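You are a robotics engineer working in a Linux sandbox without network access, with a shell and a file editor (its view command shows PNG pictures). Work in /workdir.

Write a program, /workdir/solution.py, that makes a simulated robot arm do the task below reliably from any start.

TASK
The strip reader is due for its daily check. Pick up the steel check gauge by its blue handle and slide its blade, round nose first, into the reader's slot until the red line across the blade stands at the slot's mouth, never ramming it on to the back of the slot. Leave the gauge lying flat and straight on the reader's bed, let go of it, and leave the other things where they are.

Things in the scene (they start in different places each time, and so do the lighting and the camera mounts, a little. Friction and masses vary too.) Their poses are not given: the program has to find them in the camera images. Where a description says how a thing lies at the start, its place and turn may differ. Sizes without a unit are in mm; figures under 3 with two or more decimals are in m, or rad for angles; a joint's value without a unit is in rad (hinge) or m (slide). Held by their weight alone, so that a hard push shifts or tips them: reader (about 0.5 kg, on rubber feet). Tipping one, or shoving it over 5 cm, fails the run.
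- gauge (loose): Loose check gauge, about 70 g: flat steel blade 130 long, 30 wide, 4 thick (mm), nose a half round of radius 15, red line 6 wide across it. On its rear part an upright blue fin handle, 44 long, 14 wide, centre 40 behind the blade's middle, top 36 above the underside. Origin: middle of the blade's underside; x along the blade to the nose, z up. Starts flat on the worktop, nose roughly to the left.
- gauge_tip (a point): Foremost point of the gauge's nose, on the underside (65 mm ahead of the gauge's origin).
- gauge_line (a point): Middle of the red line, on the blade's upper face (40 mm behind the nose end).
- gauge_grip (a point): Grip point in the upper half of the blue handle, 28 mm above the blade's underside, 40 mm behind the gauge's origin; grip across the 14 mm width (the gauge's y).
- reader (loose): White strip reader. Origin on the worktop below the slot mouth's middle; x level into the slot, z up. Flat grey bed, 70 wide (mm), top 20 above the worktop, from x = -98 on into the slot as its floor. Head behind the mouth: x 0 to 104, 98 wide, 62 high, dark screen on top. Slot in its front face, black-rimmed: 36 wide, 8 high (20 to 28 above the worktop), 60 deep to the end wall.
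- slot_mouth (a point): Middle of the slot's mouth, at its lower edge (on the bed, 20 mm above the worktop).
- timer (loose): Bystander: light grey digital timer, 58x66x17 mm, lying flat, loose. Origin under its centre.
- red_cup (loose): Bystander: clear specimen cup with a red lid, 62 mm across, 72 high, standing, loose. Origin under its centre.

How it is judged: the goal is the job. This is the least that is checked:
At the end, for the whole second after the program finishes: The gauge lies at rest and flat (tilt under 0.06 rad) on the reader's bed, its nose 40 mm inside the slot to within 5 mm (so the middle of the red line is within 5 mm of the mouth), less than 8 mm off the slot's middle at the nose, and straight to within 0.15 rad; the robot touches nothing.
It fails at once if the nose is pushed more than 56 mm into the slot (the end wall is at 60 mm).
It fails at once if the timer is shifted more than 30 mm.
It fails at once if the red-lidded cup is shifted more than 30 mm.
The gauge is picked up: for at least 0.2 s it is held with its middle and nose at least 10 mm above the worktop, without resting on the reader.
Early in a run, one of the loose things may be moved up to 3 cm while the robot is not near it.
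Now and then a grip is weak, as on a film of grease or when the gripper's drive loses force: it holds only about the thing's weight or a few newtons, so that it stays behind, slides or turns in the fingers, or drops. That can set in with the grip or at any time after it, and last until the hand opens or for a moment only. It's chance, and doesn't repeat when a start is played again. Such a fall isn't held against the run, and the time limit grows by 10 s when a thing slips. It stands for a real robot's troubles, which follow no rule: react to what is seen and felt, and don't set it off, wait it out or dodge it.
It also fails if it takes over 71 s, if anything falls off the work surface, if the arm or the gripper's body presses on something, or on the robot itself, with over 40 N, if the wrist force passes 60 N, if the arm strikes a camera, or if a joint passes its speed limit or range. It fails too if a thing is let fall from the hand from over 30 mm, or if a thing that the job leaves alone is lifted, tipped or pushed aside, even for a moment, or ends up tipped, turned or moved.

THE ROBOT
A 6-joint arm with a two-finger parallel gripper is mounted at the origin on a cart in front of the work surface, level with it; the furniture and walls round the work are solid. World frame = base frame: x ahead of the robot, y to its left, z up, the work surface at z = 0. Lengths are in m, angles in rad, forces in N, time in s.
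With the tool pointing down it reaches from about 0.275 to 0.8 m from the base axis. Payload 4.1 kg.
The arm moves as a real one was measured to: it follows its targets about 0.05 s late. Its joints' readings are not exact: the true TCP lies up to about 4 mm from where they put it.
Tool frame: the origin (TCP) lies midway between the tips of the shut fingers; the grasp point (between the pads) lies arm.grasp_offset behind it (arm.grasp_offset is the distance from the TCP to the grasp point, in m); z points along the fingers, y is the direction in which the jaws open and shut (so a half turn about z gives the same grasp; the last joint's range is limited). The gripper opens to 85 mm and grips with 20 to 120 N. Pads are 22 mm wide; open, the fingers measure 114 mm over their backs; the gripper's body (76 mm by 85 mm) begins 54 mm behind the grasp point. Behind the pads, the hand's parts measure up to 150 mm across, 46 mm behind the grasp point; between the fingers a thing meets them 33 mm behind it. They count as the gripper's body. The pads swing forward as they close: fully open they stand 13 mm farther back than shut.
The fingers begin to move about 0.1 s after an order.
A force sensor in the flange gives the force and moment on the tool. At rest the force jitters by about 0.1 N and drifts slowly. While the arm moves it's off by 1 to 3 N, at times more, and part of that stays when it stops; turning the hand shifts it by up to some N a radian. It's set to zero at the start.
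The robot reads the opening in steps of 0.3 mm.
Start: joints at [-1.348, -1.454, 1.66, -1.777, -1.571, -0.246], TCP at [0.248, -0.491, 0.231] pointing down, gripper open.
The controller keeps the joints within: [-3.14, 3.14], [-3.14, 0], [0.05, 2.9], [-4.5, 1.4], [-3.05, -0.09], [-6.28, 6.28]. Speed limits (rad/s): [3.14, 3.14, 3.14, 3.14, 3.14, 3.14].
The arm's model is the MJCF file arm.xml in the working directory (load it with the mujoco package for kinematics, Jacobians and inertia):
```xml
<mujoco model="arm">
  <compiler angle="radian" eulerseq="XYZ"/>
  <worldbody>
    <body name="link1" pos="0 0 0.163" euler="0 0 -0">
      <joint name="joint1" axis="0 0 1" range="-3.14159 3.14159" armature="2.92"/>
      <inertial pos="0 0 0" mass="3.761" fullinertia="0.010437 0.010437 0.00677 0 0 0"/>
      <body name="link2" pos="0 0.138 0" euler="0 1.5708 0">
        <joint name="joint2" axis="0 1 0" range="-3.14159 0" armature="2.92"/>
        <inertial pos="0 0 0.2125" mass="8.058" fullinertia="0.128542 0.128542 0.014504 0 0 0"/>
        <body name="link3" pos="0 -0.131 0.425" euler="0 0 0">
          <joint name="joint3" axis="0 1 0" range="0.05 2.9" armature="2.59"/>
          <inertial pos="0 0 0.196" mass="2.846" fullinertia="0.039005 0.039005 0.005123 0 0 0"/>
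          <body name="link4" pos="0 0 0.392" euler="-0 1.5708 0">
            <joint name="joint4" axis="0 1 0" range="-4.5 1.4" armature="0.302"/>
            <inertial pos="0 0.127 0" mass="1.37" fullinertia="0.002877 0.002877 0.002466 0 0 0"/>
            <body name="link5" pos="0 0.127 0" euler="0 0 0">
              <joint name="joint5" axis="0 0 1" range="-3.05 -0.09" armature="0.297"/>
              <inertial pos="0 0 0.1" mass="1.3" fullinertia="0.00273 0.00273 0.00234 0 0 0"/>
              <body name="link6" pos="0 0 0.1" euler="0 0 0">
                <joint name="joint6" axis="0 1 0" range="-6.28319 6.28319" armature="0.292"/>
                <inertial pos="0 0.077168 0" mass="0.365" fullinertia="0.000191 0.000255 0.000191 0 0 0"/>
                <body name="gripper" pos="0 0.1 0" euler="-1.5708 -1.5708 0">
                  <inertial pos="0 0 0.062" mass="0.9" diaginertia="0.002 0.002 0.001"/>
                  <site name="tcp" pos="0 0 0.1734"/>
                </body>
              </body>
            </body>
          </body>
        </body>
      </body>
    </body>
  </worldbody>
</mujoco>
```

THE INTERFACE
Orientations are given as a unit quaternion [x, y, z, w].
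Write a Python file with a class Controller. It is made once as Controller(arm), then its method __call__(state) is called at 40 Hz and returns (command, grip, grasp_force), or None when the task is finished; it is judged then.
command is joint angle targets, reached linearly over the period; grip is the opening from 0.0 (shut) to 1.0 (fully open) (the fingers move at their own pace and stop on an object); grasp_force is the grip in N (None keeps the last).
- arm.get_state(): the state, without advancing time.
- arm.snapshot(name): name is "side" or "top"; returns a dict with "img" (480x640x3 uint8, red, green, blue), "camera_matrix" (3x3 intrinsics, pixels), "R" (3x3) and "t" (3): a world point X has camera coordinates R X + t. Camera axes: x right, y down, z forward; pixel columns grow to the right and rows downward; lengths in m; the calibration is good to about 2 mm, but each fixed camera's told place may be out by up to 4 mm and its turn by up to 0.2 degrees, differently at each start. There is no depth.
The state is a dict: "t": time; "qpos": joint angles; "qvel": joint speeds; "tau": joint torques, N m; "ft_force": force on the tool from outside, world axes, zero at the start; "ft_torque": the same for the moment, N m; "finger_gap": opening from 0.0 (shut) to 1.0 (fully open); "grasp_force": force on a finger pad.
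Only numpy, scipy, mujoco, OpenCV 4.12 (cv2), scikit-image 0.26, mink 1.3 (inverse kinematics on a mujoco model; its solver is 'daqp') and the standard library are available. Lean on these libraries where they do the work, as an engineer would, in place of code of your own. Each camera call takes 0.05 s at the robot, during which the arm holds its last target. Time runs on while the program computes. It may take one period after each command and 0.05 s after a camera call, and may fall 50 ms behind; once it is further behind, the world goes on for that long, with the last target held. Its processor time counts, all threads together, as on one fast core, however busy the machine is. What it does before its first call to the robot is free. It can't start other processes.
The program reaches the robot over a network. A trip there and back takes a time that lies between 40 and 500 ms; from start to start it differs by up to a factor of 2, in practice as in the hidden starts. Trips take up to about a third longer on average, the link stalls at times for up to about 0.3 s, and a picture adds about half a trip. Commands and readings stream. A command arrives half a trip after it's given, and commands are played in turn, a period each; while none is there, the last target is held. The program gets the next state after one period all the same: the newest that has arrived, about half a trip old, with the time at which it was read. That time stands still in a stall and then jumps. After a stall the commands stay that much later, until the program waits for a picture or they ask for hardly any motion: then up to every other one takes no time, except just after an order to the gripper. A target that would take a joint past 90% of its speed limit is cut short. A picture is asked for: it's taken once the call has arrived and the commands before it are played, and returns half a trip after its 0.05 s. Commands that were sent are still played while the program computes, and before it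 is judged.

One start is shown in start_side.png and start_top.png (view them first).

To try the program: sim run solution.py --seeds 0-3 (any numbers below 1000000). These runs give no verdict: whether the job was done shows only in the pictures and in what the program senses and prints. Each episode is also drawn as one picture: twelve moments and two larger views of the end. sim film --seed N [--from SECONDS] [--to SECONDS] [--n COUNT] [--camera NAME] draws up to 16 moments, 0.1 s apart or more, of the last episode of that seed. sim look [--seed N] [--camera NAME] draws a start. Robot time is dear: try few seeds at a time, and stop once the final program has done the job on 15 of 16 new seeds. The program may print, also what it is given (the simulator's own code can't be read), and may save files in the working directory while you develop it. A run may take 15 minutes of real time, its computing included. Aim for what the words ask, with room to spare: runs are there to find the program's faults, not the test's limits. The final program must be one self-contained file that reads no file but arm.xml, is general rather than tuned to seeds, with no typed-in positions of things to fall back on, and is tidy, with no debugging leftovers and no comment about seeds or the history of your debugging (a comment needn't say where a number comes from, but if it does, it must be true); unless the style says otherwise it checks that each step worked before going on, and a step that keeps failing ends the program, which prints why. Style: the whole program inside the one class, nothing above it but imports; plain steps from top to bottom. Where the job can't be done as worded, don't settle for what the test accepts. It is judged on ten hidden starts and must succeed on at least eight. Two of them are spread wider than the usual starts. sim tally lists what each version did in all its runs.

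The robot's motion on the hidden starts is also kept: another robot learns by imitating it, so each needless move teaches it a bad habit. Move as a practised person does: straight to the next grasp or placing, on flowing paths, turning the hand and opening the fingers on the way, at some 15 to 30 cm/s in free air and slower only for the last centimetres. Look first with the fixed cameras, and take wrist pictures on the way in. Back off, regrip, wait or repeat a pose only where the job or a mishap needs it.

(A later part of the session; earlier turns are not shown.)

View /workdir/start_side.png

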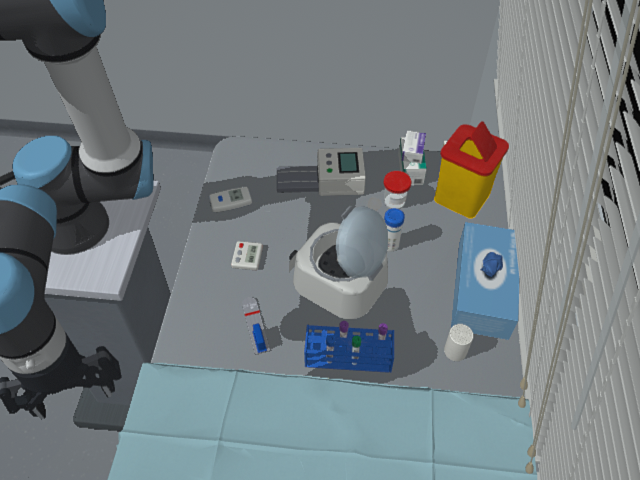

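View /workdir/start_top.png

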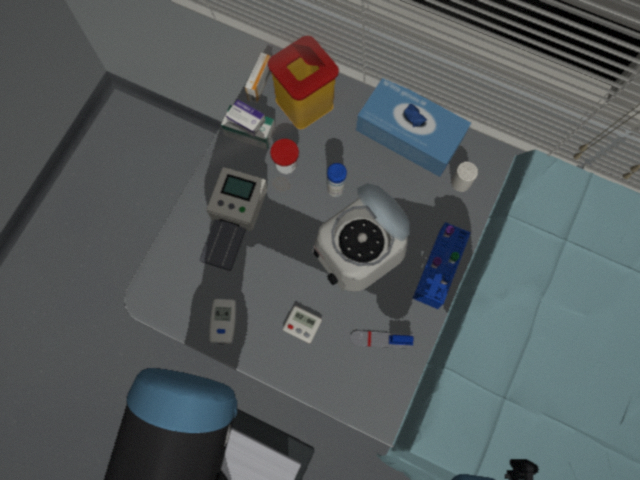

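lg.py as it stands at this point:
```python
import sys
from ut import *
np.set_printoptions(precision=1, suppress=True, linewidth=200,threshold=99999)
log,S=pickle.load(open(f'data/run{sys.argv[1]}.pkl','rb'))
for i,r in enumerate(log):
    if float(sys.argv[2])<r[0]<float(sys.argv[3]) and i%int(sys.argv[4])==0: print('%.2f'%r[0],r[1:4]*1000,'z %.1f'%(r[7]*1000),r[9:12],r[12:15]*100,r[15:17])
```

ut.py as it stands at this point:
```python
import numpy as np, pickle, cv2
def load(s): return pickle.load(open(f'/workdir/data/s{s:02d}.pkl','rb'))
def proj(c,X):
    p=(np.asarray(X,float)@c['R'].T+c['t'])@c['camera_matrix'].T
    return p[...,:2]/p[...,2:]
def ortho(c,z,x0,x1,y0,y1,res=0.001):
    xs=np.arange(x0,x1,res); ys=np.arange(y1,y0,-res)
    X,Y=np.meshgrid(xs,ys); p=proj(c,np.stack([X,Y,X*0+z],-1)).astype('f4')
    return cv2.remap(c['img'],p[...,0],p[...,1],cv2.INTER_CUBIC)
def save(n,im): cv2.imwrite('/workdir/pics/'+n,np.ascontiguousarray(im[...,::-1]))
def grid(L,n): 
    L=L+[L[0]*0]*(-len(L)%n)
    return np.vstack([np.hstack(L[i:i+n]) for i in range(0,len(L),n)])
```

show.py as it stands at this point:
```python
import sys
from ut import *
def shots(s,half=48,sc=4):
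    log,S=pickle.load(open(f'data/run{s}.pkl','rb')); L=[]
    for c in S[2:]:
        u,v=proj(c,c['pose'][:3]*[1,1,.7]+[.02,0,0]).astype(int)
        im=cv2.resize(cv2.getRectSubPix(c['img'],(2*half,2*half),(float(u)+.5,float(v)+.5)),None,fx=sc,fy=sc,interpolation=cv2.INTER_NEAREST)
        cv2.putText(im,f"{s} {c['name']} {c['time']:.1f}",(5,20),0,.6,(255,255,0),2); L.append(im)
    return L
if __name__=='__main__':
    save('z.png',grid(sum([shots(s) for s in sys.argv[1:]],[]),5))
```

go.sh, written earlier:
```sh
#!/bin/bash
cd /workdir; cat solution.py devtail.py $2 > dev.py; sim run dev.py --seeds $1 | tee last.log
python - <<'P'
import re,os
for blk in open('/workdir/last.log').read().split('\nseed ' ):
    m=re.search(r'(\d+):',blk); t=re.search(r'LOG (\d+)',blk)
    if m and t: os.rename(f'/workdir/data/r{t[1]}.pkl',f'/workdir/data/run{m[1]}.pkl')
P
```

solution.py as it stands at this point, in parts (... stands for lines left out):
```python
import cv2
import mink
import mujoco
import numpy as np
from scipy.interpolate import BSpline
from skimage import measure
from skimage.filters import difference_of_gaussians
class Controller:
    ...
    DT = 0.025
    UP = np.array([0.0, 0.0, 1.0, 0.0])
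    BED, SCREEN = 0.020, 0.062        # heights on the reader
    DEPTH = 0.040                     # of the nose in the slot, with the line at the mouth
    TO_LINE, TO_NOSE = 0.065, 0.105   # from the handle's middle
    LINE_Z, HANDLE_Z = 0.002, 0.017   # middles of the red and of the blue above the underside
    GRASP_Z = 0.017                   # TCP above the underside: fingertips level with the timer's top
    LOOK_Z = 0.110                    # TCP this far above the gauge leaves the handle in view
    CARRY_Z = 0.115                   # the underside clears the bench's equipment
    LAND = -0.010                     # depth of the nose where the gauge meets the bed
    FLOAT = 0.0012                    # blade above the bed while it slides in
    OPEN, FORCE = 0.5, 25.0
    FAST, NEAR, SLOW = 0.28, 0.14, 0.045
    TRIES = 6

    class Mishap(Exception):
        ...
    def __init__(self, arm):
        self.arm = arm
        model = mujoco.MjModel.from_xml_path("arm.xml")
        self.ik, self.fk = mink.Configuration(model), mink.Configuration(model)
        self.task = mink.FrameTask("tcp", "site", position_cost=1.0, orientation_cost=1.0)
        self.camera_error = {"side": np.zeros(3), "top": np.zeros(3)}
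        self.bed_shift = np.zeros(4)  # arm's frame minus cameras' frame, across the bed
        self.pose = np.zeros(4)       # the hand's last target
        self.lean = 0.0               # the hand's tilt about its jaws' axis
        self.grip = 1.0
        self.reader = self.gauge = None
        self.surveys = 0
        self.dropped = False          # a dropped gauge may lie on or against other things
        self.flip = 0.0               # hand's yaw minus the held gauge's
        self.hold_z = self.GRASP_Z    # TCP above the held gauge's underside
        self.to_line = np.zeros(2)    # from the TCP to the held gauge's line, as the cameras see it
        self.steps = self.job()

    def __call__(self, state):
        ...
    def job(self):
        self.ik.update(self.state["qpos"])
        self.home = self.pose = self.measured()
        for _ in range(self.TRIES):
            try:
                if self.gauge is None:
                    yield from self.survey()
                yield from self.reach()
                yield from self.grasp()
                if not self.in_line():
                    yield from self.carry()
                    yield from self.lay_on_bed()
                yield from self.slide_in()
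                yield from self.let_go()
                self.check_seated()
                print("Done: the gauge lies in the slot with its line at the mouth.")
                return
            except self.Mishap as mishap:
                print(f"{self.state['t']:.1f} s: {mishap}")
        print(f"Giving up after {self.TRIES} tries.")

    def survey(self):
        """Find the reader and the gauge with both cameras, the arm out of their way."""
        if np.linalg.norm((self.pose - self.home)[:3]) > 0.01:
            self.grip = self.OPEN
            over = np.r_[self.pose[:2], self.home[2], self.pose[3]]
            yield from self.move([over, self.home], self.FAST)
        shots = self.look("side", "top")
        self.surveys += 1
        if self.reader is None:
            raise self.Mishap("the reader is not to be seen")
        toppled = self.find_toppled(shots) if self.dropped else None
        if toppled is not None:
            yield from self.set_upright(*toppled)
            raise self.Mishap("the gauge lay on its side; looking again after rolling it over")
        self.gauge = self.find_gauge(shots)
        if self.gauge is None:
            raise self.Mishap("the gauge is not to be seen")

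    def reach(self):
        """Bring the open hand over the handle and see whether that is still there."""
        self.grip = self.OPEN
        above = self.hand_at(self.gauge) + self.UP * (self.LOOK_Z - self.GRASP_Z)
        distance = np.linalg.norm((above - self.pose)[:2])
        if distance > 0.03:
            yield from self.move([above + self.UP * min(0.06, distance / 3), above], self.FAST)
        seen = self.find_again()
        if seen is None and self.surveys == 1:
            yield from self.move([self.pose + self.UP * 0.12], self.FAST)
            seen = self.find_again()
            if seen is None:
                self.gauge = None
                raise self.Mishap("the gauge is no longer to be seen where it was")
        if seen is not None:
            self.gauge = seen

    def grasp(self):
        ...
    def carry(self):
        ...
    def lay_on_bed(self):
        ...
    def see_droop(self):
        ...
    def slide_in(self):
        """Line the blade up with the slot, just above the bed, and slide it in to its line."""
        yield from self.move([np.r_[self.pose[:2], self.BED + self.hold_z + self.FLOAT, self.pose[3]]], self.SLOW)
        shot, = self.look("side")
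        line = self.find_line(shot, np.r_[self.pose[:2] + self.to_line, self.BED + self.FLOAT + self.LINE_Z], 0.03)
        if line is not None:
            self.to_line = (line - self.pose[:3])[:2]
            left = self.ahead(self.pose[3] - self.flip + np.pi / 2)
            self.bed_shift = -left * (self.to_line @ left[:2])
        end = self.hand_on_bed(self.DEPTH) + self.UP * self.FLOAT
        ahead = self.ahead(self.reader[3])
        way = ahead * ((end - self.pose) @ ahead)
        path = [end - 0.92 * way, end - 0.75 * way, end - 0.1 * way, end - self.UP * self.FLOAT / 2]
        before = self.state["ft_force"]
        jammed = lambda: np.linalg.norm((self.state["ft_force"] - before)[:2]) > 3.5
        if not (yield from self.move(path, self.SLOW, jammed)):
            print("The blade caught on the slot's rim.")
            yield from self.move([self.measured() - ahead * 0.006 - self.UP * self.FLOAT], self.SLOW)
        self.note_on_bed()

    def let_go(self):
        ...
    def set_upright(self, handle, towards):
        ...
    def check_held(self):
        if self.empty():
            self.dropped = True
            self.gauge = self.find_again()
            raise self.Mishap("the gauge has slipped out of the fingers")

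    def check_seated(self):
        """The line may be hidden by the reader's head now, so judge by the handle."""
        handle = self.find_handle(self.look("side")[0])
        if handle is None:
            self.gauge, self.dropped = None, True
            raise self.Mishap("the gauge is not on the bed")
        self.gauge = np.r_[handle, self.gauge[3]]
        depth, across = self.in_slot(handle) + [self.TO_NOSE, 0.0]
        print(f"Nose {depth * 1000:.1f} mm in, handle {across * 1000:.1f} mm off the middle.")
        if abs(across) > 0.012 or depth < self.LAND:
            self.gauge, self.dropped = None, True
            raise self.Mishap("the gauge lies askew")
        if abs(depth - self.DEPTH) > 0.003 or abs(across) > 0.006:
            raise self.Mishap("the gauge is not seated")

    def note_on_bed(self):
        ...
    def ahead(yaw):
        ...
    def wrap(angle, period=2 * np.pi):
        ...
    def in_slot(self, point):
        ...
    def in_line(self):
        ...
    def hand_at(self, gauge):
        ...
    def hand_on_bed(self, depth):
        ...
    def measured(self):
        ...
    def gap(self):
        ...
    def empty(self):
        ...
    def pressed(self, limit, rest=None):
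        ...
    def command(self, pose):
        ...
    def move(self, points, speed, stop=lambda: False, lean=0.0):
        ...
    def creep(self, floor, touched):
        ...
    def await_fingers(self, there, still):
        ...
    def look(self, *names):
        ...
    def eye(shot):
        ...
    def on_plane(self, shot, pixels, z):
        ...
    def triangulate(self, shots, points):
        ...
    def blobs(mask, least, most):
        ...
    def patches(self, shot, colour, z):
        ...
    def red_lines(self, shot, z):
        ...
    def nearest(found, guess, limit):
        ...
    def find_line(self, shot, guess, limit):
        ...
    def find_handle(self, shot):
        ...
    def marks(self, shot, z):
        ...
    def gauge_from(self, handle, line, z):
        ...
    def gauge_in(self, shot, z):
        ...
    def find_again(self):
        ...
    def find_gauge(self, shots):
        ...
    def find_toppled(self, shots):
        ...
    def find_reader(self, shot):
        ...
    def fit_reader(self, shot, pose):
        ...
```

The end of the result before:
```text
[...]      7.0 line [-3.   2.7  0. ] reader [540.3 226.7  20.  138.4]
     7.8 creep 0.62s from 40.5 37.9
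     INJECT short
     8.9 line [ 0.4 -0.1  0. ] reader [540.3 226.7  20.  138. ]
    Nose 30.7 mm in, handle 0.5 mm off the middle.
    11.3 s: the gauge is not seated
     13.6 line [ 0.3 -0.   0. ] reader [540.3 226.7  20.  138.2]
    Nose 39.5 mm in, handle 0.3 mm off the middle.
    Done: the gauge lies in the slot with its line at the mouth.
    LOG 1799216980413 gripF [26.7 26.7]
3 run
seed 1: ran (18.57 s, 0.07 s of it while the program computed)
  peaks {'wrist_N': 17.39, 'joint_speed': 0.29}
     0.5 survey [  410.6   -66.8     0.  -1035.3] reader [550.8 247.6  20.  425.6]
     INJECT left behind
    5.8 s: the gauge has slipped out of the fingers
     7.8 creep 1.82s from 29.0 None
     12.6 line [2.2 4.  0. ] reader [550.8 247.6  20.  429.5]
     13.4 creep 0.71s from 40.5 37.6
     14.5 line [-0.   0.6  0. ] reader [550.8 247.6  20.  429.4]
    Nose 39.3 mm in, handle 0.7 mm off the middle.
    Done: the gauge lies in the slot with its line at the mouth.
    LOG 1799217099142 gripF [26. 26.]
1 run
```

```bash
cd /workdir; python lg.py 0 9.4 11.5 3; echo; python lg.py 0 22.2 24 3; echo; python lg.py 7 9.6 12.4 3; sim film --seed 0 --from 9.8 --to 11.6 --n 8;  python - <<'E'
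from ut import *
import show
L=show.shots(0,48,3)[:9]+show.shots(7,48,3)[:5]
save('z.png',grid(L,7))
E
```

View /workdir/pics/z.png

```text
9.43 [362.7 253.2  44.6] z 44.6 [ 2.7 -7.8 -0.9] [-24.7  -7.8   4.9] [13.4 27. ]
9.45 [365.3 251.1  44.6] z 44.6 [ 2.7 -7.8 -1. ] [-24.3  -7.8   6.1] [13.4 27. ]
9.57 [368.5 250.3  44.6] z 44.6 [ 2.7 -7.9 -0.7] [-25.1  -7.8   4.4] [13.4 27. ]
9.65 [371.9 250.2  44.6] z 44.6 [ 2.2 -7.9 -0.6] [-20.3  -1.5   4.7] [13.4 27. ]
9.72 [375.2 250.   44.6] z 44.6 [ 2.4 -8.  -1.3] [-27.3  -7.5   6.3] [13.4 27. ]
9.80 [378.6 249.9  44.6] z 44.6 [ 2.6 -7.9 -0.8] [-30.5  -7.5   5.4] [13.4 27. ]
9.88 [380.9 249.8  44.6] z 44.5 [-1.1 -7.8 -0.3] [-27.7  81.9   4.5] [13.4 27.1]
9.95 [380.5 249.8  44.6] z 44.5 [ 0.2 -7.7 -0.5] [-24.6  55.2   4. ] [13.4 27.1]
10.02 [378.1 249.9  44.4] z 44.5 [-0.4 -7.6 -0.9] [-22.8  54.8   5. ] [13.4 27.1]
10.10 [374.8 250.   44.1] z 44.5 [ 2.1 -7.7 -0.3] [-23.4  24.9   5.4] [13.4 27.1]
10.18 [371.5 250.1  43.8] z 44.5 [ 3.3 -7.6 -0.8] [-24.6 -14.4   5. ] [13.4 27.1]
10.23 [368.2 250.3  43.5] z 44.3 [ 2.9 -7.7 -0.8] [-24.9 -14.    4.4] [13.4 27.1]
10.32 [365.8 250.4  43.3] z 44.1 [ 3.  -7.7 -0.6] [-26.   -8.5   6.1] [13.4 27.1]
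10.40 [365.3 250.4  43.3] z 43.8 [ 2.8 -7.4 -0.8] [-25.4 -10.2   6.8] [13.4 27.1]
10.47 [365.3 250.4  43.3] z 43.5 [ 3.2 -7.7 -0.7] [-24.4  -9.2   5.1] [13.4 27.1]
10.53 [365.3 250.4  43.3] z 43.3 [ 2.6 -7.9 -0.9] [-24.8  -2.6   5.2] [13.4 27.1]
10.62 [365.3 250.4  43.3] z 43.3 [ 2.7 -7.8 -0.6] [-25.6  -5.9   4.4] [13.4 27.1]
10.70 [365.3 250.4  43.3] z 43.3 [ 3.3 -7.8  0.1] [-25.  -12.2   6. ] [17.  0.]
10.78 [365.3 250.4  43.3] z 43.3 [ 3.  -7.7  0.2] [-26.2 -11.4   4.6] [27.9  0. ]
10.85 [365.3 250.4  44.8] z 43.3 [ 2.9 -7.7  0.1] [-26.3 -11.1   5. ] [38.9  0. ]
10.92 [365.3 250.4  50.8] z 43.3 [ 3.  -7.8  0.2] [-25.8 -11.1   5.9] [42.4  0. ]
10.99 [365.3 250.4  62.4] z 43.3 [ 2.8 -7.6 -0.2] [-25.1 -10.8   5.9] [42.4  0. ]
11.07 [365.3 250.4  78. ] z 44.8 [ 2.6 -7.7 -1.6] [-24.1 -11.    5.3] [42.4  0. ]
11.14 [365.3 250.4  94.3] z 49.8 [ 1.9 -8.  -1.4] [-25.4  -9.9   4.7] [42.4  0. ]
11.22 [365.3 250.4 107.5] z 60.6 [ 1.9 -7.3 -2.6] [-24.9  -9.4   5.2] [42.4  0. ]
11.30 [365.3 250.4 115.4] z 77.7 [ 2.4 -8.3 -0.1] [-24.7 -11.2   4. ] [42.4  0. ]
11.38 [365.3 250.4 118.1] z 94.1 [ 2.8 -8.4  0.3] [-24.5 -11.1   4.5] [42.4  0. ]
11.45 [365.3 250.4 118.3] z 118.4 [ 2.7 -8.1 -0.5] [-25.4 -11.2   5.6] [42.4  0. ]

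22.37 [310.  253.5  23.6] z 23.6 [-5.3 -1.9  0.3] [-6.8 17.3  4.6] [42.4  0. ]
22.43 [310.  253.5  23.6] z 23.6 [-5.1 -2.   0.3] [-5.6 15.7  5.5] [42.4  0. ]
22.52 [310.  253.5  23.6] z 23.6 [-5.4 -2.   0.2] [-6.4 15.8  4.8] [42.4  0. ]
22.59 [310.  253.5  23.6] z 23.6 [-5.2 -2.2  0.4] [-7.2 16.4  4.8] [42.4  0. ]
22.66 [310.  253.5  23.6] z 23.6 [-5.4 -2.2  0.2] [-6.8 16.9  5.9] [41.9  0. ]
22.73 [310.  253.5  23.6] z 23.6 [-5.5 -1.9  0.1] [-6.3 16.7  5.3] [31.8  0. ]
22.81 [310.  253.5  23.6] z 23.6 [-5.3 -4.   0.8] [-41.7  13.1   4.4] [20.5  0.4]
22.88 [310.  253.5  23.6] z 23.7 [-5.5 -1.6  1.9] [-6.  20.5  4.7] [13.4 27.3]
22.97 [310.  253.5  23.6] z 23.7 [-5.7 -2.3  1.6] [-5.1 22.8  5.2] [13.4 27.3]
23.03 [310.  253.5  24.8] z 23.7 [-5.6 -2.   1.6] [-5.2 21.   5.1] [13.4 27.2]
23.12 [310.  253.5  29.7] z 23.7 [-5.1 -2.   0.4] [-5.1 14.2  5.3] [13.7  7.3]
23.18 [310.1 253.5  39.9] z 23.7 [-5.5 -2.   0.6] [-3.1 13.8  5.9] [13.7  6.6]
23.27 [310.2 253.6  55.5] z 24.2 [-5.4 -2.2 -1.2] [-5.2 16.9  5.2] [13.7  6.3]
23.34 [310.6 253.6  75. ] z 27.5 [-5.  -2.1 -1.7] [-6.7 14.6  4.3] [13.7  6. ]
23.40 [311.4 253.8  95.7] z 33.4 [-5.2 -2.3 -1.8] [-7.4 15.2  4.8] [13.7  5.4]
23.49 [313.3 254.1 116.3] z 49.5 [-5.2 -1.4 -1.2] [-6.4 17.   3.3] [11.8  0. ]
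23.57 [318.3 254.9 127.7] z 68.0 [-4.6 -2.5 -1. ] [-9.4 16.9  5.1] [0.8 0. ]
23.63 [321.3 255.4 129.9] z 86.3 [-4.8 -2.  -0.3] [-5.7 16.6  5. ] [0. 0.]

9.62 [423.3 -93.8  17. ] z 17.0 [-0.3 -1.5  0.3] [-3.1  1.1 -1. ] [42.4  0. ]
9.69 [423.3 -93.8  17. ] z 17.0 [-0.5 -1.5  0.6] [-5.1  0.  -1.4] [42.4  0. ]
9.75 [423.3 -93.8  17. ] z 17.0 [-0.2 -1.4  0.3] [-4.2  0.7  0.2] [40.  0.]
9.84 [423.3 -93.8  17. ] z 17.0 [-0.3 -1.7  0.2] [-3.3 -1.2 -1.6] [26.8  0. ]
9.92 [423.3 -93.8  17. ] z 17.0 [-0.3 -1.4  0.3] [-3.1 -0.5 -0.9] [15.6  0. ]
9.99 [423.3 -93.8  17. ] z 17.1 [-0.3 -1.4  1.8] [-3.2 -3.2 -1.5] [13.4 26.7]
10.05 [423.3 -93.8  17.5] z 17.1 [-0.  -1.5  1.8] [-5.4 -1.6 -0.8] [13.4 26.7]
10.14 [423.3 -93.7  20.9] z 17.1 [-0.4 -1.5  1.5] [-7.1 -6.6 -0. ] [13.4 26.6]
10.22 [423.3 -93.6  29.2] z 17.1 [-0.2 -1.4  1.1] [ -8.7 -10.3  -0.5] [13.4 26.6]
10.30 [423.3 -93.2  43.1] z 17.7 [-0.1 -1.5 -1.2] [-5.3  0.6  0.2] [13.4 26.3]
10.36 [423.3 -91.9  61.4] z 20.2 [-0.5 -1.8 -2.2] [-6.3  1.  -1.1] [13.4 26.1]
10.42 [423.4 -89.2  81.7] z 25.6 [-0.8 -2.6 -2.1] [-24.   11.3  -0.5] [13.4 25.5]
10.52 [423.4 -84.1 101.7] z 42.8 [-0.2 -2.1 -2. ] [-7.1 -1.8 -0.6] [13.4 25.6]
10.59 [423.5 -74.1 119.1] z 61.1 [ 0.4 -1.9 -0.8] [-11.3  -1.5   0.3] [13.4 25.6]
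10.66 [423.7 -56.7 126.1] z 79.2 [-0.3 -1.7 -0.2] [-13.   -2.9   0.2] [13.4 25.6]
10.74 [423.9 -37.9 128.3] z 101.6 [-0.6 -2.5 -0.4] [-19.9   2.3  -0.4] [13.4 25.6]
10.82 [424.1 -19.  129.5] z 118.9 [-1.2 -3.   1.5] [-29.8   6.7  -1.5] [13.4 25.6]
10.89 [424.3  -0.1 130.4] z 126.7 [-0.8 -2.   0.3] [-10.6   0.   -0.2] [13.4 25.6]
10.94 [424.5  18.8 131. ] z 128.1 [-0.1 -2.6 -1.2] [-6.1  3.  -1.1] [13.4 25.6]
11.04 [424.7  37.7 131.4] z 129.6 [-0.3 -1.2 -0.9] [-7.4  1.9 -0.6] [13.4 25.6]
11.12 [424.9  56.5 131.7] z 130.4 [-0.5 -1.2 -2. ] [-6.4  0.1 -1. ] [13.4 25.6]
11.18 [425.1  75.4 131.9] z 130.9 [-1.3 -2.  -0.7] [-5.4  1.1 -0.9] [13.4 25.6]
11.27 [425.3  94.3 132. ] z 131.4 [-1.2 -2.6  0. ] [-6.7 -0.2 -0.5] [13.4 25.6]
11.34 [425.5 113.2 132. ] z 131.7 [-0.1 -2.4 -0.4] [-7.2  1.1  0.5] [13.4 25.6]
11.37 [425.7 132.1 131.8] z 131.7 [-1.  -1.8 -1.6] [-6.6  2.7  0.4] [13.4 25.6]
11.37 [425.9 151.  131.4] z 131.7 [-1.  -1.8 -1.6] [-6.6  2.7  0.4] [13.4 25.6]
11.37 [426.1 169.9 130.6] z 131.7 [-1.  -1.8 -1.6] [-6.6  2.7  0.4] [13.4 25.6]
11.64 [426.3 188.8 129.3] z 131.9 [-0.5 -2.7 -0.6] [-8.4  1.9  0.1] [13.4 25.6]
11.71 [426.5 207.6 127.3] z 131.9 [-0.8 -2.6 -0.7] [-6.2  2.1  0.9] [13.4 25.6]
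11.79 [426.7 225.7 124.3] z 131.9 [-1.3 -4.2 -2. ] [-20.8   2.    0.2] [13.4 25.6]
11.87 [426.9 240.7 119.9] z 131.8 [-1.7 -2.5 -1.1] [-6.3  4.1  0.2] [13.4 25.6]
11.93 [427.  250.5 114.4] z 131.5 [-0.3 -3.  -0.7] [-6.4  3.6 -0.3] [13.4 25.6]
12.02 [427.  253.9 109.3] z 130.6 [-1.3 -2.3 -1. ] [-5.1  2.9  0.6] [13.4 25.6]
12.09 [427.  254.3 107.1] z 129.3 [-1.2 -2.2 -0.5] [-5.3  3.6  0.1] [13.4 25.6]
12.17 [427.1 254.3 107. ] z 106.9 [-1.1 -2.4 -1. ] [-5.   2.7  1.1] [13.4 25.6]
picture: /workdir/pics/part_1_0.png
```

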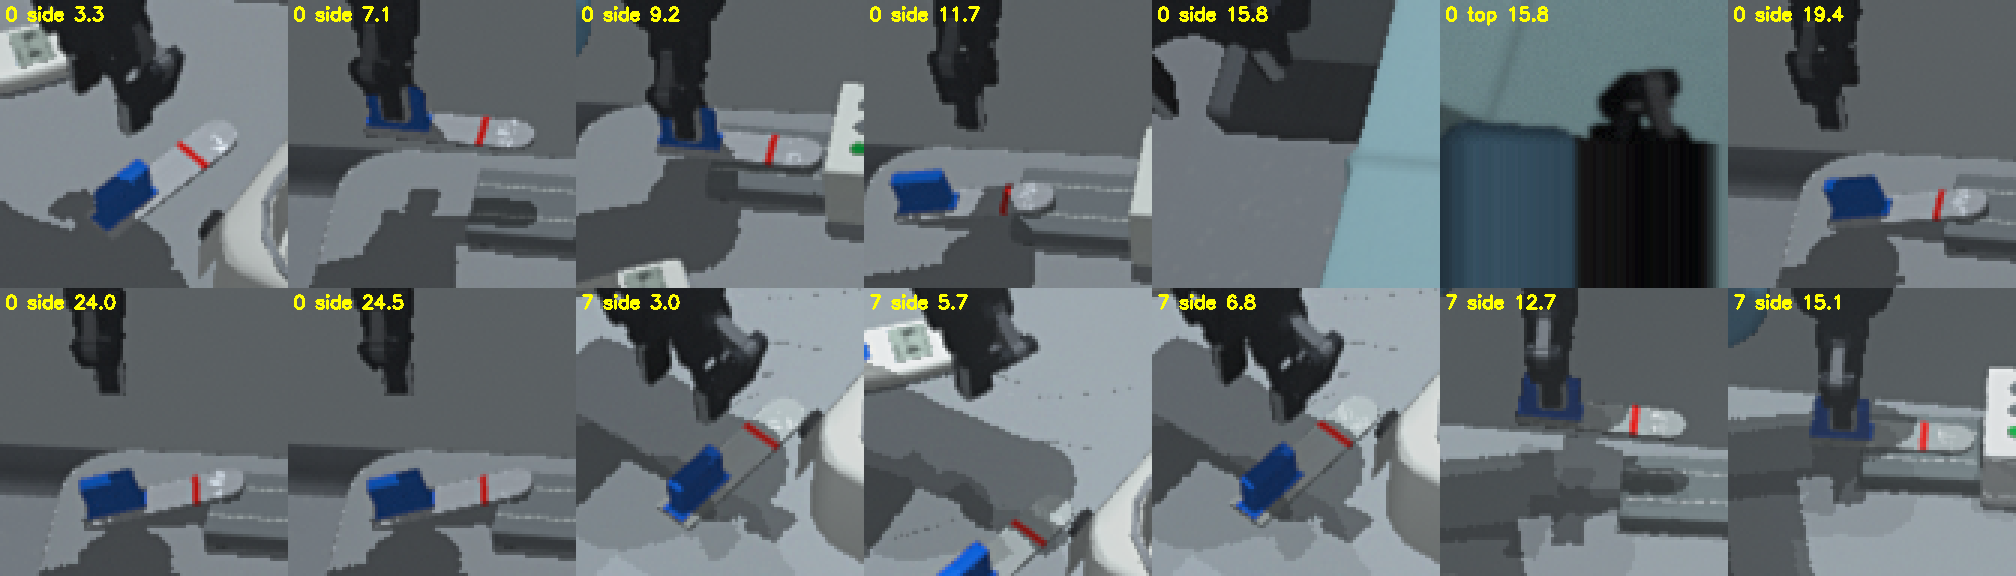

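```bash
cd /workdir; python - <<'E'
s=open('solution.py').read()
def rep(a,b):
    global s
    assert s.count(a)==1,a
    s=s.replace(a,b)
rep("LAND = -0.010                     # depth of the nose where the gauge meets the bed","LAND = -0.007                     # depth of the nose on landing: far enough on to balance on the bed")
rep('''        jammed = lambda: np.linalg.norm((self.state["ft_force"] - before)[:2]) > 3.5
        if not (yield from self.move(path, self.SLOW, jammed)):
            print("The blade caught on the slot's rim.")
            yield from self.move([self.measured() - ahead * 0.006 - self.UP * self.FLOAT], self.SLOW)
''','''
        def jammed():
            at_mouth = (end - self.pose) @ ahead < self.DEPTH
            return at_mouth and np.linalg.norm((self.state["ft_force"] - before)[:2]) > 2.5

        if not (yield from self.move(path, self.SLOW, jammed)):
            print("The blade caught on the slot's rim: easing off and laying it down.")
            yield from self.move([self.pose - ahead * 0.003], self.SLOW)
            yield from self.creep(self.pose[2] - 0.010, self.pressed(2.5))
''')
rep("        self.surveys = 0\n","        self.came_back = False        # the arm has been back to its start for a second survey\n")
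rep("        self.surveys += 1\n","")
rep("[over, self.home], self.FAST)\n","[over, self.home], self.FAST)\n            self.came_back = True\n")
a=s.index("        seen = self.find_again()\n        if seen is None and self.surveys"); b=s.index("    def grasp")
s=s[:a]+'''        if self.came_back and not self.in_line():
            return
        seen = self.find_again()
        if seen is None:
            yield from self.move([self.pose + self.UP * 0.12], self.FAST)
            seen = self.find_again()
        self.gauge = seen
        if seen is None:
            raise self.Mishap("the gauge is no longer to be seen where it was")

'''+s[b:]
rep('''            self.dropped = True
            self.gauge = self.find_again()
''','''            seen = self.find_again()
            self.dropped = self.dropped or seen is not self.gauge
            self.gauge = seen
''')
rep("depth < self.LAND:","depth < 2 * self.LAND:")
rep("abs(across) > 0.012 or","abs(across) > 0.015 or")
rep('''        print(f"Giving up after {self.TRIES} tries.")''','''        print(f"Giving up: the job is not done after {self.TRIES} tries.")''')
open('solution.py','w').write(s)
E
./go.sh 0 faults.py; cat solution.py
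```

```text
seed 0: ran (18.57 s, 0.07 s of it while the program computed)
  peaks {'wrist_N': 23.89, 'joint_speed': 0.44}
     0.5 survey [430.9 -13.8   0.  857.9] reader [471.5 254.   20.  -42.2]
     7.1 line [-3.4  1.7  0. ] reader [471.6 254.   20.  -40.3]
     7.9 creep 0.73s from 40.5 37.4
     INJECT jam
     9.2 line [-1.1  6.3  0. ] reader [471.6 254.   20.  -40.5]
    The blade caught on the slot's rim: easing off and laying it down.
     10.0 creep 1.12s from 44.6 37.5
    Nose -1.8 mm in, handle -3.6 mm off the middle.
    12.5 s: the gauge is not seated
     14.6 line [-0.5 -4.6  0. ] reader [482.7 253.6  20.  -32.5]
    Nose 40.5 mm in, handle 0.4 mm off the middle.
    Done: the gauge lies in the slot with its line at the mouth.
    LOG 1799217217213 gripF [27.  27.2]
1 run
import cv2
import mink
import mujoco
import numpy as np
from scipy.interpolate import BSpline
from skimage import measure
from skimage.filters import difference_of_gaussians


class Controller:
    """Slides the check gauge into the strip reader.

    The cameras and the joints are each some millimetres out, so the gauge is lined up
    against the reader as seen in the same pictures, and the bed's height is found by touch.
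    Poses are [x, y, z, yaw]: the hand's at its TCP, the reader's at the slot's mouth, and
    the gauge's at the blade's underside, below the middle of the handle.
    The steps are generators that yield one command a period.
    """

    DT = 0.025
    UP = np.array([0.0, 0.0, 1.0, 0.0])
    BED, SCREEN = 0.020, 0.062        # heights on the reader
    DEPTH = 0.040                     # of the nose in the slot, with the line at the mouth
    TO_LINE, TO_NOSE = 0.065, 0.105   # from the handle's middle
    LINE_Z, HANDLE_Z = 0.002, 0.017   # middles of the red and of the blue above the underside
    GRASP_Z = 0.017                   # TCP above the underside: fingertips level with the timer's top
    LOOK_Z = 0.110                    # TCP this far above the gauge leaves the handle in view
    CARRY_Z = 0.115                   # the underside clears the bench's equipment
    LAND = -0.007                     # depth of the nose on landing: far enough on to balance on the bed
    FLOAT = 0.0012                    # blade above the bed while it slides in
    OPEN, FORCE = 0.5, 25.0
    FAST, NEAR, SLOW = 0.28, 0.14, 0.045
    TRIES = 6

    class Mishap(Exception):
        """A step did not work; the job goes on from wherever the gauge lies."""

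    def __init__(self, arm):
        self.arm = arm
        model = mujoco.MjModel.from_xml_path("arm.xml")
        self.ik, self.fk = mink.Configuration(model), mink.Configuration(model)
        self.task = mink.FrameTask("tcp", "site", position_cost=1.0, orientation_cost=1.0)
        self.camera_error = {"side": np.zeros(3), "top": np.zeros(3)}
        self.bed_shift = np.zeros(4)  # arm's frame minus cameras' frame, across the bed
        self.pose = np.zeros(4)       # the hand's last target
        self.lean = 0.0               # the hand's tilt about its jaws' axis
        self.grip = 1.0
        self.reader = self.gauge = None
        self.came_back = False        # the arm has been back to its start for a second survey
        self.dropped = False          # a dropped gauge may lie on or against other things
        self.flip = 0.0               # hand's yaw minus the held gauge's
        self.hold_z = self.GRASP_Z    # TCP above the held gauge's underside
        self.to_line = np.zeros(2)    # from the TCP to the held gauge's line, as the cameras see it
        self.steps = self.job()

    def __call__(self, state):
        self.state = state
        return next(self.steps, None)

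    # ---- the job ----

    def job(self):
        self.ik.update(self.state["qpos"])
        self.home = self.pose = self.measured()
        for _ in range(self.TRIES):
            try:
                if self.gauge is None:
                    yield from self.survey()
                yield from self.reach()
                yield from self.grasp()
                if not self.in_line():
                    yield from self.carry()
                    yield from self.lay_on_bed()
                yield from self.slide_in()
                yield from self.let_go()
                self.check_seated()
                print("Done: the gauge lies in the slot with its line at the mouth.")
                return
            except self.Mishap as mishap:
                print(f"{self.state['t']:.1f} s: {mishap}")
        print(f"Giving up: the job is not done after {self.TRIES} tries.")

    def survey(self):
        """Find the reader and the gauge with both cameras, the arm out of their way."""
        if np.linalg.norm((self.pose - self.home)[:3]) > 0.01:
            self.grip = self.OPEN
            over = np.r_[self.pose[:2], self.home[2], self.pose[3]]
            yield from self.move([over, self.home], self.FAST)
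            self.came_back = True
        shots = self.look("side", "top")
        if self.reader is None:
            raise self.Mishap("the reader is not to be seen")
        toppled = self.find_toppled(shots) if self.dropped else None
        if toppled is not None:
            yield from self.set_upright(*toppled)
            raise self.Mishap("the gauge lay on its side; looking again after rolling it over")
        self.gauge = self.find_gauge(shots)
        if self.gauge is None:
            raise self.Mishap("the gauge is not to be seen")

    def reach(self):
        """Bring the open hand over the handle and see whether that is still there."""
        self.grip = self.OPEN
        above = self.hand_at(self.gauge) + self.UP * (self.LOOK_Z - self.GRASP_Z)
        distance = np.linalg.norm((above - self.pose)[:2])
        if distance > 0.03:
            yield from self.move([above + self.UP * min(0.06, distance / 3), above], self.FAST)
        if self.came_back and not self.in_line():
            return
        seen = self.find_again()
        if seen is None:
            yield from self.move([self.pose + self.UP * 0.12], self.FAST)
            seen = self.find_again()
        self.gauge = seen
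        if seen is None:
            raise self.Mishap("the gauge is no longer to be seen where it was")

    def grasp(self):
        """Come down astride the handle and close on it."""
        goal = self.hand_at(self.gauge) + self.bed_shift * self.in_line()
        path = [goal + self.UP * 0.055, goal + self.UP * 0.035]
        if self.in_line() or (self.gauge[2] == 0 and not self.dropped):
            clear = yield from self.move(path + [goal], self.NEAR, self.pressed(8.0))
        else:
            yield from self.move(path + [goal + self.UP * 0.012], self.NEAR, self.pressed(8.0))
            touch = yield from self.creep(goal[2], self.pressed(3.0))
            clear = touch is None or touch < goal[2] + 0.006
            if touch is not None:
                yield from self.move([self.pose + self.UP * 0.004], self.SLOW)
        if clear:
            self.grip = 0.0
            yield from self.await_fingers(lambda gap: gap < 0.025, still=0.07)
        if not 0.011 < self.gap() < 0.017:
            yield from self.let_go()
            self.gauge = None
            raise self.Mishap("the fingers did not get hold of the handle")
        self.flip = np.pi * np.round((self.pose[3] - self.gauge[3]) / np.pi)
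        self.hold_z = self.pose[2] - self.gauge[2]
        self.to_line = (self.gauge + self.ahead(self.gauge[3]) * self.TO_LINE - self.pose)[:2]

    def carry(self):
        """Lift the gauge and bring it, nose first, to above the end of the bed."""
        self.to_line = self.ahead(self.reader[3])[:2] * self.TO_LINE
        hover = self.hand_on_bed(-0.040) + self.UP * 0.070
        start, end = (np.r_[pose[:2], self.hold_z + self.CARRY_Z, pose[3]] for pose in (self.pose, hover))
        # The gauge rises nearly straight, and hardly turns, until it is above its neighbours.
        share = 0.06 / max(0.15, np.linalg.norm((end - start) * [1, 1, 0, self.TO_NOSE]))
        path = [start - self.UP * 0.015, start + (end - start) * share, end, hover]
        yield from self.move(path, self.FAST, self.empty)
        self.check_held()

    def lay_on_bed(self):
        """See how the gauge hangs in the fingers, and lower it until it lies on the bed."""
        droop = self.see_droop()
        self.check_held()
        rest = self.state["ft_force"][2]
        flat = self.hand_on_bed(self.LAND)
        if droop > 0:
            # Land the nose, then swing the hand down about it so that the blade turns flat again.
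            flat = self.hand_on_bed(2 * self.LAND)
            nose = complex(self.TO_NOSE, -self.hold_z - self.arm.grasp_offset)
            swings = nose * (1 - np.exp(-1j * np.linspace(droop + 0.1, 0.06, 5)))
            path = [flat + self.ahead(self.reader[3]) * swing.real + self.UP * swing.imag for swing in swings]
            yield from self.move(path, self.SLOW, self.pressed(12.0))
        else:
            path = [flat + self.UP * 0.025, flat + self.UP * 0.0035]
            yield from self.move(path, self.NEAR, self.pressed(4.0))
        touch = yield from self.creep(flat[2] - 0.006, self.pressed(2.5, rest))
        if touch is not None and (droop > 0 or touch > flat[2] + 0.003):
            print("The gauge has turned in the fingers: pressing it flat on the bed.")
            touch = yield from self.creep(flat[2] - 0.006, self.pressed(11.0, rest))
        self.check_held()
        if touch is None or droop < 0 or self.gauge[2] not in (0.0, self.BED):
            self.note_on_bed()
            yield from self.let_go()
            raise self.Mishap("the gauge may not lie flat in the fingers and has been laid down to regrip")
        self.hold_z = touch - self.BED

    def see_droop(self):
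        """Update to_line; return the angle by which the nose has sunk in the fingers, or 0 if slight."""
        shot, = self.look("side")
        ahead = self.ahead(self.pose[3] - self.flip)[:3]
        pads = self.pose[:3] + self.UP[:3] * self.arm.grasp_offset
        below = self.hold_z + self.arm.grasp_offset - self.LINE_Z
        level = pads + ahead * self.TO_LINE - self.UP[:3] * below
        line = self.find_line(shot, level, 0.12)
        if line is None:
            return 0.3
        # The fingers keep the gauge in their middle plane: follow the line of sight on to that.
        ray, left = line - self.eye(shot), np.cross(self.UP[:3], ahead)
        arm = line + ray * ((pads - line) @ left) / (ray @ left) - pads
        if abs(arm[2] + below) < 0.010:
            self.to_line = (line - self.pose[:3])[:2]
            return 0.0
        along = np.clip(np.sqrt(abs(arm @ arm - below ** 2)), 0.055, 0.080)
        self.to_line = ahead[:2] * along
        return np.arctan2(-arm[2], arm @ ahead) - np.arctan2(below, along)

    def slide_in(self):
        """Line the blade up with the slot, just above the bed, and slide it in to its line."""
        yield from self.move([np.r_[self.pose[:2], self.BED + self.hold_z + self.FLOAT, self.pose[3]]], self.SLOW)
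        shot, = self.look("side")
        line = self.find_line(shot, np.r_[self.pose[:2] + self.to_line, self.BED + self.FLOAT + self.LINE_Z], 0.03)
        if line is not None:
            self.to_line = (line - self.pose[:3])[:2]
            left = self.ahead(self.pose[3] - self.flip + np.pi / 2)
            self.bed_shift = -left * (self.to_line @ left[:2])
        end = self.hand_on_bed(self.DEPTH) + self.UP * self.FLOAT
        ahead = self.ahead(self.reader[3])
        way = ahead * ((end - self.pose) @ ahead)
        path = [end - 0.92 * way, end - 0.75 * way, end - 0.1 * way, end - self.UP * self.FLOAT / 2]
        before = self.state["ft_force"]

        def jammed():
            at_mouth = (end - self.pose) @ ahead < self.DEPTH
            return at_mouth and np.linalg.norm((self.state["ft_force"] - before)[:2]) > 2.5

        if not (yield from self.move(path, self.SLOW, jammed)):
            print("The blade caught on the slot's rim: easing off and laying it down.")
            yield from self.move([self.pose - ahead * 0.003], self.SLOW)
            yield from self.creep(self.pose[2] - 0.010, self.pressed(2.5))
        self.note_on_bed()

    def let_go(self):
        """Open the fingers and draw them up clear of the handle."""
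        self.grip = self.OPEN
        yield from self.await_fingers(lambda gap: gap > 0.024, still=0.0)
        yield from self.move([self.pose + self.UP * 0.075], self.FAST)

    def set_upright(self, handle, towards):
        """Take a gauge that lies on its side by the handle's ends, and roll it back on to its blade."""
        self.grip = 0.8
        spot = np.r_[handle[:2], 0.0, towards] - self.ahead(towards) * 0.006
        hand = self.hand_at(spot) + self.UP * (0.005 - self.GRASP_Z)
        yield from self.move([hand + self.UP * 0.18, hand + self.UP * 0.06], self.FAST)
        yield from self.move([hand + self.UP * 0.018], self.NEAR, self.pressed(8.0))
        if (yield from self.creep(hand[2], self.pressed(3.0))) is not None:
            yield from self.move([self.pose + self.UP * 0.006], self.SLOW)
        self.grip = 0.0
        yield from self.await_fingers(lambda gap: gap < 0.06, still=0.07)
        if 0.038 < self.gap() < 0.055:
            lean = 0.85 * np.cos(hand[3] - towards)
            yield from self.move([hand + self.UP * 0.035, hand + self.UP * 0.030], 0.03, lean=lean)
        self.grip = 0.8
        yield from self.await_fingers(lambda gap: gap > 0.062, still=0.0)
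        yield from self.move([self.pose + self.UP * 0.1], self.NEAR)

    def check_held(self):
        if self.empty():
            seen = self.find_again()
            self.dropped = self.dropped or seen is not self.gauge
            self.gauge = seen
            raise self.Mishap("the gauge has slipped out of the fingers")

    def check_seated(self):
        """The line may be hidden by the reader's head now, so judge by the handle."""
        handle = self.find_handle(self.look("side")[0])
        if handle is None:
            self.gauge, self.dropped = None, True
            raise self.Mishap("the gauge is not on the bed")
        self.gauge = np.r_[handle, self.gauge[3]]
        depth, across = self.in_slot(handle) + [self.TO_NOSE, 0.0]
        print(f"Nose {depth * 1000:.1f} mm in, handle {across * 1000:.1f} mm off the middle.")
        if abs(across) > 0.015 or depth < 2 * self.LAND:
            self.gauge, self.dropped = None, True
            raise self.Mishap("the gauge lies askew")
        if abs(depth - self.DEPTH) > 0.003 or abs(across) > 0.006:
            raise self.Mishap("the gauge is not seated")

    def note_on_bed(self):
        """Remember where on the bed the held gauge lies."""
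        yaw = self.pose[3] - self.flip
        self.gauge = np.r_[self.pose[:2] + self.to_line, self.BED, yaw] - self.ahead(yaw) * self.TO_LINE

    # ---- geometry ----

    @staticmethod
    def ahead(yaw):
        return np.array([np.cos(yaw), np.sin(yaw), 0.0, 0.0])
< truncated lines 296-307 >
...""
        across = self.in_slot(self.gauge + self.ahead(self.gauge[3]) * self.TO_NOSE)[1]
        return self.gauge[2] == self.BED and abs(across) < 0.012 and abs(self.wrap(self.gauge[3] - self.reader[3])) < 0.2

    def hand_at(self, gauge):
        """The grasp on a gauge that needs the least turn of the hand."""
        yaw = self.pose[3] + self.wrap(gauge[3] - self.pose[3], np.pi)
        return np.r_[gauge[:2], gauge[2] + self.GRASP_Z, yaw]

    def hand_on_bed(self, depth):
        """The hand's pose with the held gauge on the bed and its nose at this depth."""
        ahead = self.ahead(self.reader[3])[:2]
        yaw = self.pose[3] + self.wrap(self.reader[3] + self.flip - self.pose[3])
        return np.r_[self.reader[:2] + ahead * (depth - self.DEPTH) - self.to_line, self.BED + self.hold_z, yaw]

    # ---- motion and touch ----

    def measured(self):
        self.fk.update(self.state["qpos"])
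        tcp = self.fk.get_transform_frame_to_world("tcp", "site").as_matrix()
        yaw = self.pose[3] + self.wrap(np.arctan2(tcp[1, 0], tcp[0, 0]) - self.pose[3])
        return np.r_[tcp[:3, 3], yaw]

    def gap(self):
        return self.state["finger_gap"] * 0.085

    def empty(self):
        return self.gap() < 0.008

    def pressed(self, limit, rest=None):
        """A test for the upward force being over rest, or its present value, by limit."""
        rest = self.state["ft_force"][2] if rest is None else rest
        return lambda: self.state["ft_force"][2] - rest > limit

    def command(self, pose):
        self.pose = np.array(pose)
        down = mink.SO3.from_rpy_radians(np.pi, self.lean, pose[3])
        self.task.set_target(mink.SE3.from_rotation_and_translation(down, self.pose[:3]))
        for _ in range(2):
            self.ik.integrate_inplace(mink.solve_ik(self.ik, [self.task], 1.0, "daqp", 1e-9), 1.0)
        return self.ik.q, self.grip, self.FORCE

    def move(self, points, speed, stop=lambda: False, lean=0.0):
        """Follow the spline with these control points; brake and return False on stop()."""
        points = np.array([self.pose, *points])
        degree = min(2, len(points) - 1)
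        knots = np.r_[[0] * degree, np.linspace(0, 1, len(points) - degree + 1), [1] * degree]
        path = BSpline(knots, points, degree)(np.linspace(0, 1, 200))
        pieces = np.linalg.norm(np.diff(path, axis=0) * [1, 1, 1, 0.17], axis=1)
        along = np.r_[0, np.cumsum(pieces + 1e-9)]
        ramp = min(0.15 + speed, 0.03 + np.sqrt(along[-1] / 0.8))
        count = int(np.ceil(max(along[-1] / speed + ramp, 2 * ramp) / self.DT))
        t = (np.arange(count) + 0.5) * self.DT
        strides = np.sin(np.pi / 2 * np.minimum(1, np.minimum(t, t[::-1]) / ramp)) ** 2
        leans = [self.lean, lean]
        done, brake, stopping = 0.0, 1.0, False
        for stride in strides * along[-1] / strides.sum():
            stopping = stopping or stop()
            if stopping:
                brake -= min(1.0, 0.04 / speed)
                if brake <= 0:
                    break
            done += stride * brake
            self.lean = np.interp(done, [0, along[-1]], leans)
            yield self.command([np.interp(done, along, column) for column in path.T])
        return not stopping

    def creep(self, floor, touched):
        """Feel downwards; return the TCP's height at the touch, or None on reaching floor.

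        The target never leads the last reading by much, whatever the link's delay.
        """
        speed, lead = 0.008, 0.002
        for _ in range(int(10 / self.DT)):
            z = self.measured()[2]
            if touched():
                yield self.command(np.r_[self.pose[:2], z, self.pose[3]])
                return z
            if z < floor + 0.0003:
                break
            target = min(self.pose[2], max(self.pose[2] - speed * self.DT, z - lead, floor))
            yield self.command(np.r_[self.pose[:2], target, self.pose[3]])
        return None

    def await_fingers(self, there, still):
        """Hold the pose until the gap is as wanted and has not changed for the time still."""
        since, last = self.state["t"], self.gap()
        for _ in range(int(2 / self.DT)):
            yield self.command(self.pose)
            if abs(self.gap() - last) > 0.0004:
                since, last = self.state["t"], self.gap()
            if there(self.gap()) and self.state["t"] - since >= still:
                return

    # ---- vision ----

    def look(self, *names):
        """Take pictures and update the reader's pose.

        Where both cameras see the reader, their told places are corrected to agree on it.
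        """
        shots = {name: self.arm.snapshot(name) for name in names}
        self.state = self.arm.get_state()
        seen = {name: self.find_reader(shot) for name, shot in shots.items()}
        seen = {name: pose for name, pose in seen.items() if pose is not None}
        if len(seen) == 2 and np.linalg.norm((seen["side"] - seen["top"])[:2]) < 0.02:
            self.reader = seen["side"].copy()
            self.reader[:3] = (seen["side"] + seen["top"])[:3] / 2
            self.reader[3] += self.wrap(seen["top"][3] - seen["side"][3]) / 2
            self.camera_error = {name: (pose - self.reader)[:3] for name, pose in seen.items()}
        elif seen:
            name, pose = next(iter(seen.items()))
            self.reader = pose - np.r_[self.camera_error[name], 0.0]
        for name, shot in shots.items():
            shot["t"] = shot["t"] + shot["R"] @ self.camera_error[name]
        return list(shots.values())

    @staticmethod
    def eye(shot):
        return -shot["R"].T @ shot["t"]

    def on_plane(self, shot, pixels, z):
        """World points at height z seen at these (row, column) pixels."""
        pixels = np.asarray(pixels, float)
        rays = np.stack([pixels[..., 1], pixels[..., 0], np.ones_like(pixels[..., 0])], -1)
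        rays = rays @ np.linalg.inv(shot["camera_matrix"]).T @ shot["R"]
        return self.eye(shot) + rays * (z - self.eye(shot)[2]) / rays[..., 2:]

    def triangulate(self, shots, points):
        """Where the cameras' lines of sight through these points meet, and by how much they miss."""
        eyes = [self.eye(shot) for shot in shots]
        rays = [point - eye for point, eye in zip(points, eyes)]
        lengths = np.linalg.lstsq(np.c_[rays[0], -rays[1]], eyes[1] - eyes[0], rcond=None)[0]
        ends = [eye + ray * length for eye, ray, length in zip(eyes, rays, lengths)]
        return np.mean(ends, 0), np.linalg.norm(ends[0] - ends[1])

    @staticmethod
    def blobs(mask, least, most):
        return [blob for blob in measure.regionprops(measure.label(mask)) if least <= blob.area <= most]

    def patches(self, shot, colour, z):
        """The small red, or handle-sized blue, patches taken as lying at height z.

        Each is given as its middle, long direction, width and length.
        """
        r, g, b = cv2.split(shot["img"].astype(np.float32))
        if colour == "red":
            weight = r - np.maximum(g, b)
            blobs = self.blobs(weight > np.maximum(18, 0.2 * r), 5, 130)
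        else:
            weight = np.ones_like(b)
            blobs = self.blobs((b - r > np.maximum(18, 0.35 * b)) & (g < 0.75 * b), 100, 700)
        found = []
        for blob in blobs:
            points, weights = self.on_plane(shot, blob.coords, z), weight[tuple(blob.coords.T)]
            variances, axes = np.linalg.eigh(np.cov(points[:, :2].T, aweights=weights))
            found.append((np.average(points, 0, weights), axes[:, 1], *np.sqrt(12 * np.abs(variances))))
        return found

    def red_lines(self, shot, z):
        """Middles and directions of the red patches that are shaped like the gauge's line."""
        return [(middle, direction) for middle, direction, width, length in self.patches(shot, "red", z)
                if 0.024 < length < 0.040 and width < 0.013]

    @staticmethod
    def nearest(found, guess, limit):
        points = [point for point, *_ in found if np.linalg.norm(point - guess) < limit]
        return min(points, key=lambda point: np.linalg.norm(point - guess), default=None)

    def find_line(self, shot, guess, limit):
        """The red line within limit of guess, taken to be at the height of guess."""
        return self.nearest(self.red_lines(shot, guess[2]), guess, limit)

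    def find_handle(self, shot):
        """The gauge's place near where it was last known, from its handle alone."""
        guess = self.gauge[:3] + self.UP[:3] * self.HANDLE_Z
        handle = self.nearest(self.patches(shot, "blue", guess[2]), guess, 0.06)
        return None if handle is None else np.r_[handle[:2], self.gauge[2]]

    def marks(self, shot, z):
        """The handle and the line of a gauge lying at about height z."""
        handles = self.patches(shot, "blue", z + self.HANDLE_Z)
        for line, direction in self.red_lines(shot, z + self.LINE_Z):
            for handle, *_ in handles:
                axis = (line - handle)[:2]
                length = np.linalg.norm(axis)
                if abs(length - self.TO_LINE) < 0.018 and abs(direction @ axis) < 0.4 * length:
                    return handle, line
        return None

    def gauge_from(self, handle, line, z):
        yaw = np.arctan2(line[1] - handle[1], line[0] - handle[0])
        return np.r_[(handle + line)[:2] / 2, z, yaw] - self.ahead(yaw) * self.TO_LINE / 2

    def gauge_in(self, shot, z):
        """The gauge's pose from one picture, if it lies flat at height z."""
        marks = self.marks(shot, z)
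        if marks is None or abs(np.linalg.norm((marks[1] - marks[0])[:2]) - self.TO_LINE) > 0.006:
            return None
        return self.gauge_from(*marks, z)

    def find_again(self):
        """The gauge's pose from a new side picture, if it lies at or near its last known place."""
        shot, = self.look("side")
        handle = self.find_handle(shot)
        seen = self.gauge_in(shot, self.gauge[2])
        if handle is not None and np.linalg.norm(handle - self.gauge[:3]) < 0.005:
            if seen is None or abs(self.wrap(seen[3] - self.gauge[3])) < 0.15:
                return self.gauge
        return seen if seen is not None and np.linalg.norm((seen - self.gauge)[:2]) < 0.05 else None

    def find_gauge(self, shots):
        """The gauge's pose, flat on the worktop or the bed, or else propped up on something."""
        marks = [self.marks(shot, 0.0) for shot in shots]
        if any(pair is None for pair in marks):
            poses = [self.gauge_in(shot, 0.0) for shot in shots[::-1]]
            return next((pose for pose in poses if pose is not None), None)
        handle, line = (self.triangulate(shots, points)[0] for points in zip(*marks))
        heights = np.maximum([handle[2] - self.HANDLE_Z, line[2] - self.LINE_Z], 0.0)
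        for z in (0.0, self.BED):
            if abs(heights - z).max() < 0.007:
                flat = [pair for pair in (self.marks(shot, z) for shot in shots) if pair is not None]
                return self.gauge_from(*np.mean(flat or marks, 0), z)
        return np.r_[handle[:2], max(heights[0], 0.001), self.gauge_from(handle, line, 0.0)[3]]

    def find_toppled(self, shots):
        """For a gauge on its side: the handle's middle, and the heading from there to the blade."""
        reds = [[middle for middle, _, width, _ in self.patches(shot, "red", 0.015) if width < 0.011] for shot in shots]
        lines = [self.triangulate(shots, (side, top)) for side in reds[0] for top in reds[1]]
        for handle, axis, width, _ in self.patches(shots[1], "blue", 0.015):
            for line in (point for point, miss in lines if miss < 0.005 and 0.008 < point[2] < 0.04):
                offset = (line - handle)[:2]
                along = axis * (offset @ axis)
                aside = offset - along
                if width > 0.022 and abs(np.linalg.norm(along) - self.TO_LINE) < 0.01 and 0.010 < np.linalg.norm(aside) < 0.032:
                    return handle, np.arctan2(aside[1], aside[0])
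        return None

    def find_reader(self, shot):
        """The reader's pose, from its teal screen and the green button beside that."""
        hue, sat, val = cv2.split(cv2.cvtColor(shot["img"], cv2.COLOR_RGB2HSV))
        buttons = self.blobs((hue > 50) & (hue < 76) & (sat > 110) & (val > 25), 7, 80)
        screens = self.blobs((hue > 70) & (hue < 95) & (sat > 50) & (sat < 150) & (val > 25), 150, 800)
        for screen in (self.on_plane(shot, blob.centroid, self.SCREEN) for blob in screens):
            for button in (self.on_plane(shot, blob.centroid, self.SCREEN) for blob in buttons):
                if abs(np.linalg.norm(screen - button) - 0.050) < 0.007:
                    yaw = np.arctan2(*(screen - button)[1::-1]) - np.arctan2(0.024, 0.044)
                    pose = self.fit_reader(shot, np.r_[screen[:2], self.BED, yaw] - self.ahead(yaw) * 0.068)
                    if pose is not None:
                        return pose
        return None

    def fit_reader(self, shot, pose):
        """Refine the pose by aligning a drawing of the head's top with the rectified picture."""
        cell, corner = 0.001, np.array([0.010, -0.041])
        x, y = np.meshgrid(corner[0] + cell * np.arange(87), corner[1] + cell * np.arange(83))
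        inside = lambda margin: np.clip(0.5 + margin / cell, 0, 1)
        panel = lambda a, b: inside(np.minimum(a - abs(x - 0.0683), b - abs(y)))
        buttons = sum(inside(0.0068 - np.hypot(x - 0.0241, y - at)) for at in (-0.024, 0.0, 0.024))
        drawing = 1 - 0.85 * panel(0.0227, 0.0325) + 0.4 * panel(0.0173, 0.0272) - 0.55 * buttons
        drawing = cv2.GaussianBlur(drawing.astype(np.float32), (0, 0), 1.5)
        # Keeping only the edges of the log brightness leaves little of a shadow.
        edges = lambda image: difference_of_gaussians(np.log(image), 1.0, 3.0).astype(np.float32)
        grey = cv2.cvtColor(shot["img"], cv2.COLOR_RGB2GRAY).astype(np.float32) + 5
        for _ in range(2):
            ahead, left = self.ahead(pose[3]), self.ahead(pose[3] + np.pi / 2)
            world = np.r_[pose[:2], self.SCREEN] + x[..., None] * ahead[:3] + y[..., None] * left[:3]
            rays = (world @ shot["R"].T + shot["t"]) @ shot["camera_matrix"].T
            seen = cv2.remap(grey, (rays[..., :2] / rays[..., 2:]).astype(np.float32), None, cv2.INTER_LINEAR)
            try:
                score, warp = cv2.findTransformECC(
                    edges(drawing), edges(seen), np.eye(2, 3, dtype=np.float32), cv2.MOTION_EUCLIDEAN,
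                    (cv2.TERM_CRITERIA_COUNT | cv2.TERM_CRITERIA_EPS, 30, 1e-5), None, 1)
            except cv2.error:
                return None
            shift = warp @ np.r_[-corner / cell, 1] * cell + corner
            pose = pose + ahead * shift[0] + left * shift[1] + [0, 0, 0, np.arctan2(warp[1, 0], warp[0, 0])]
        return pose if score > 0.75 else None
```

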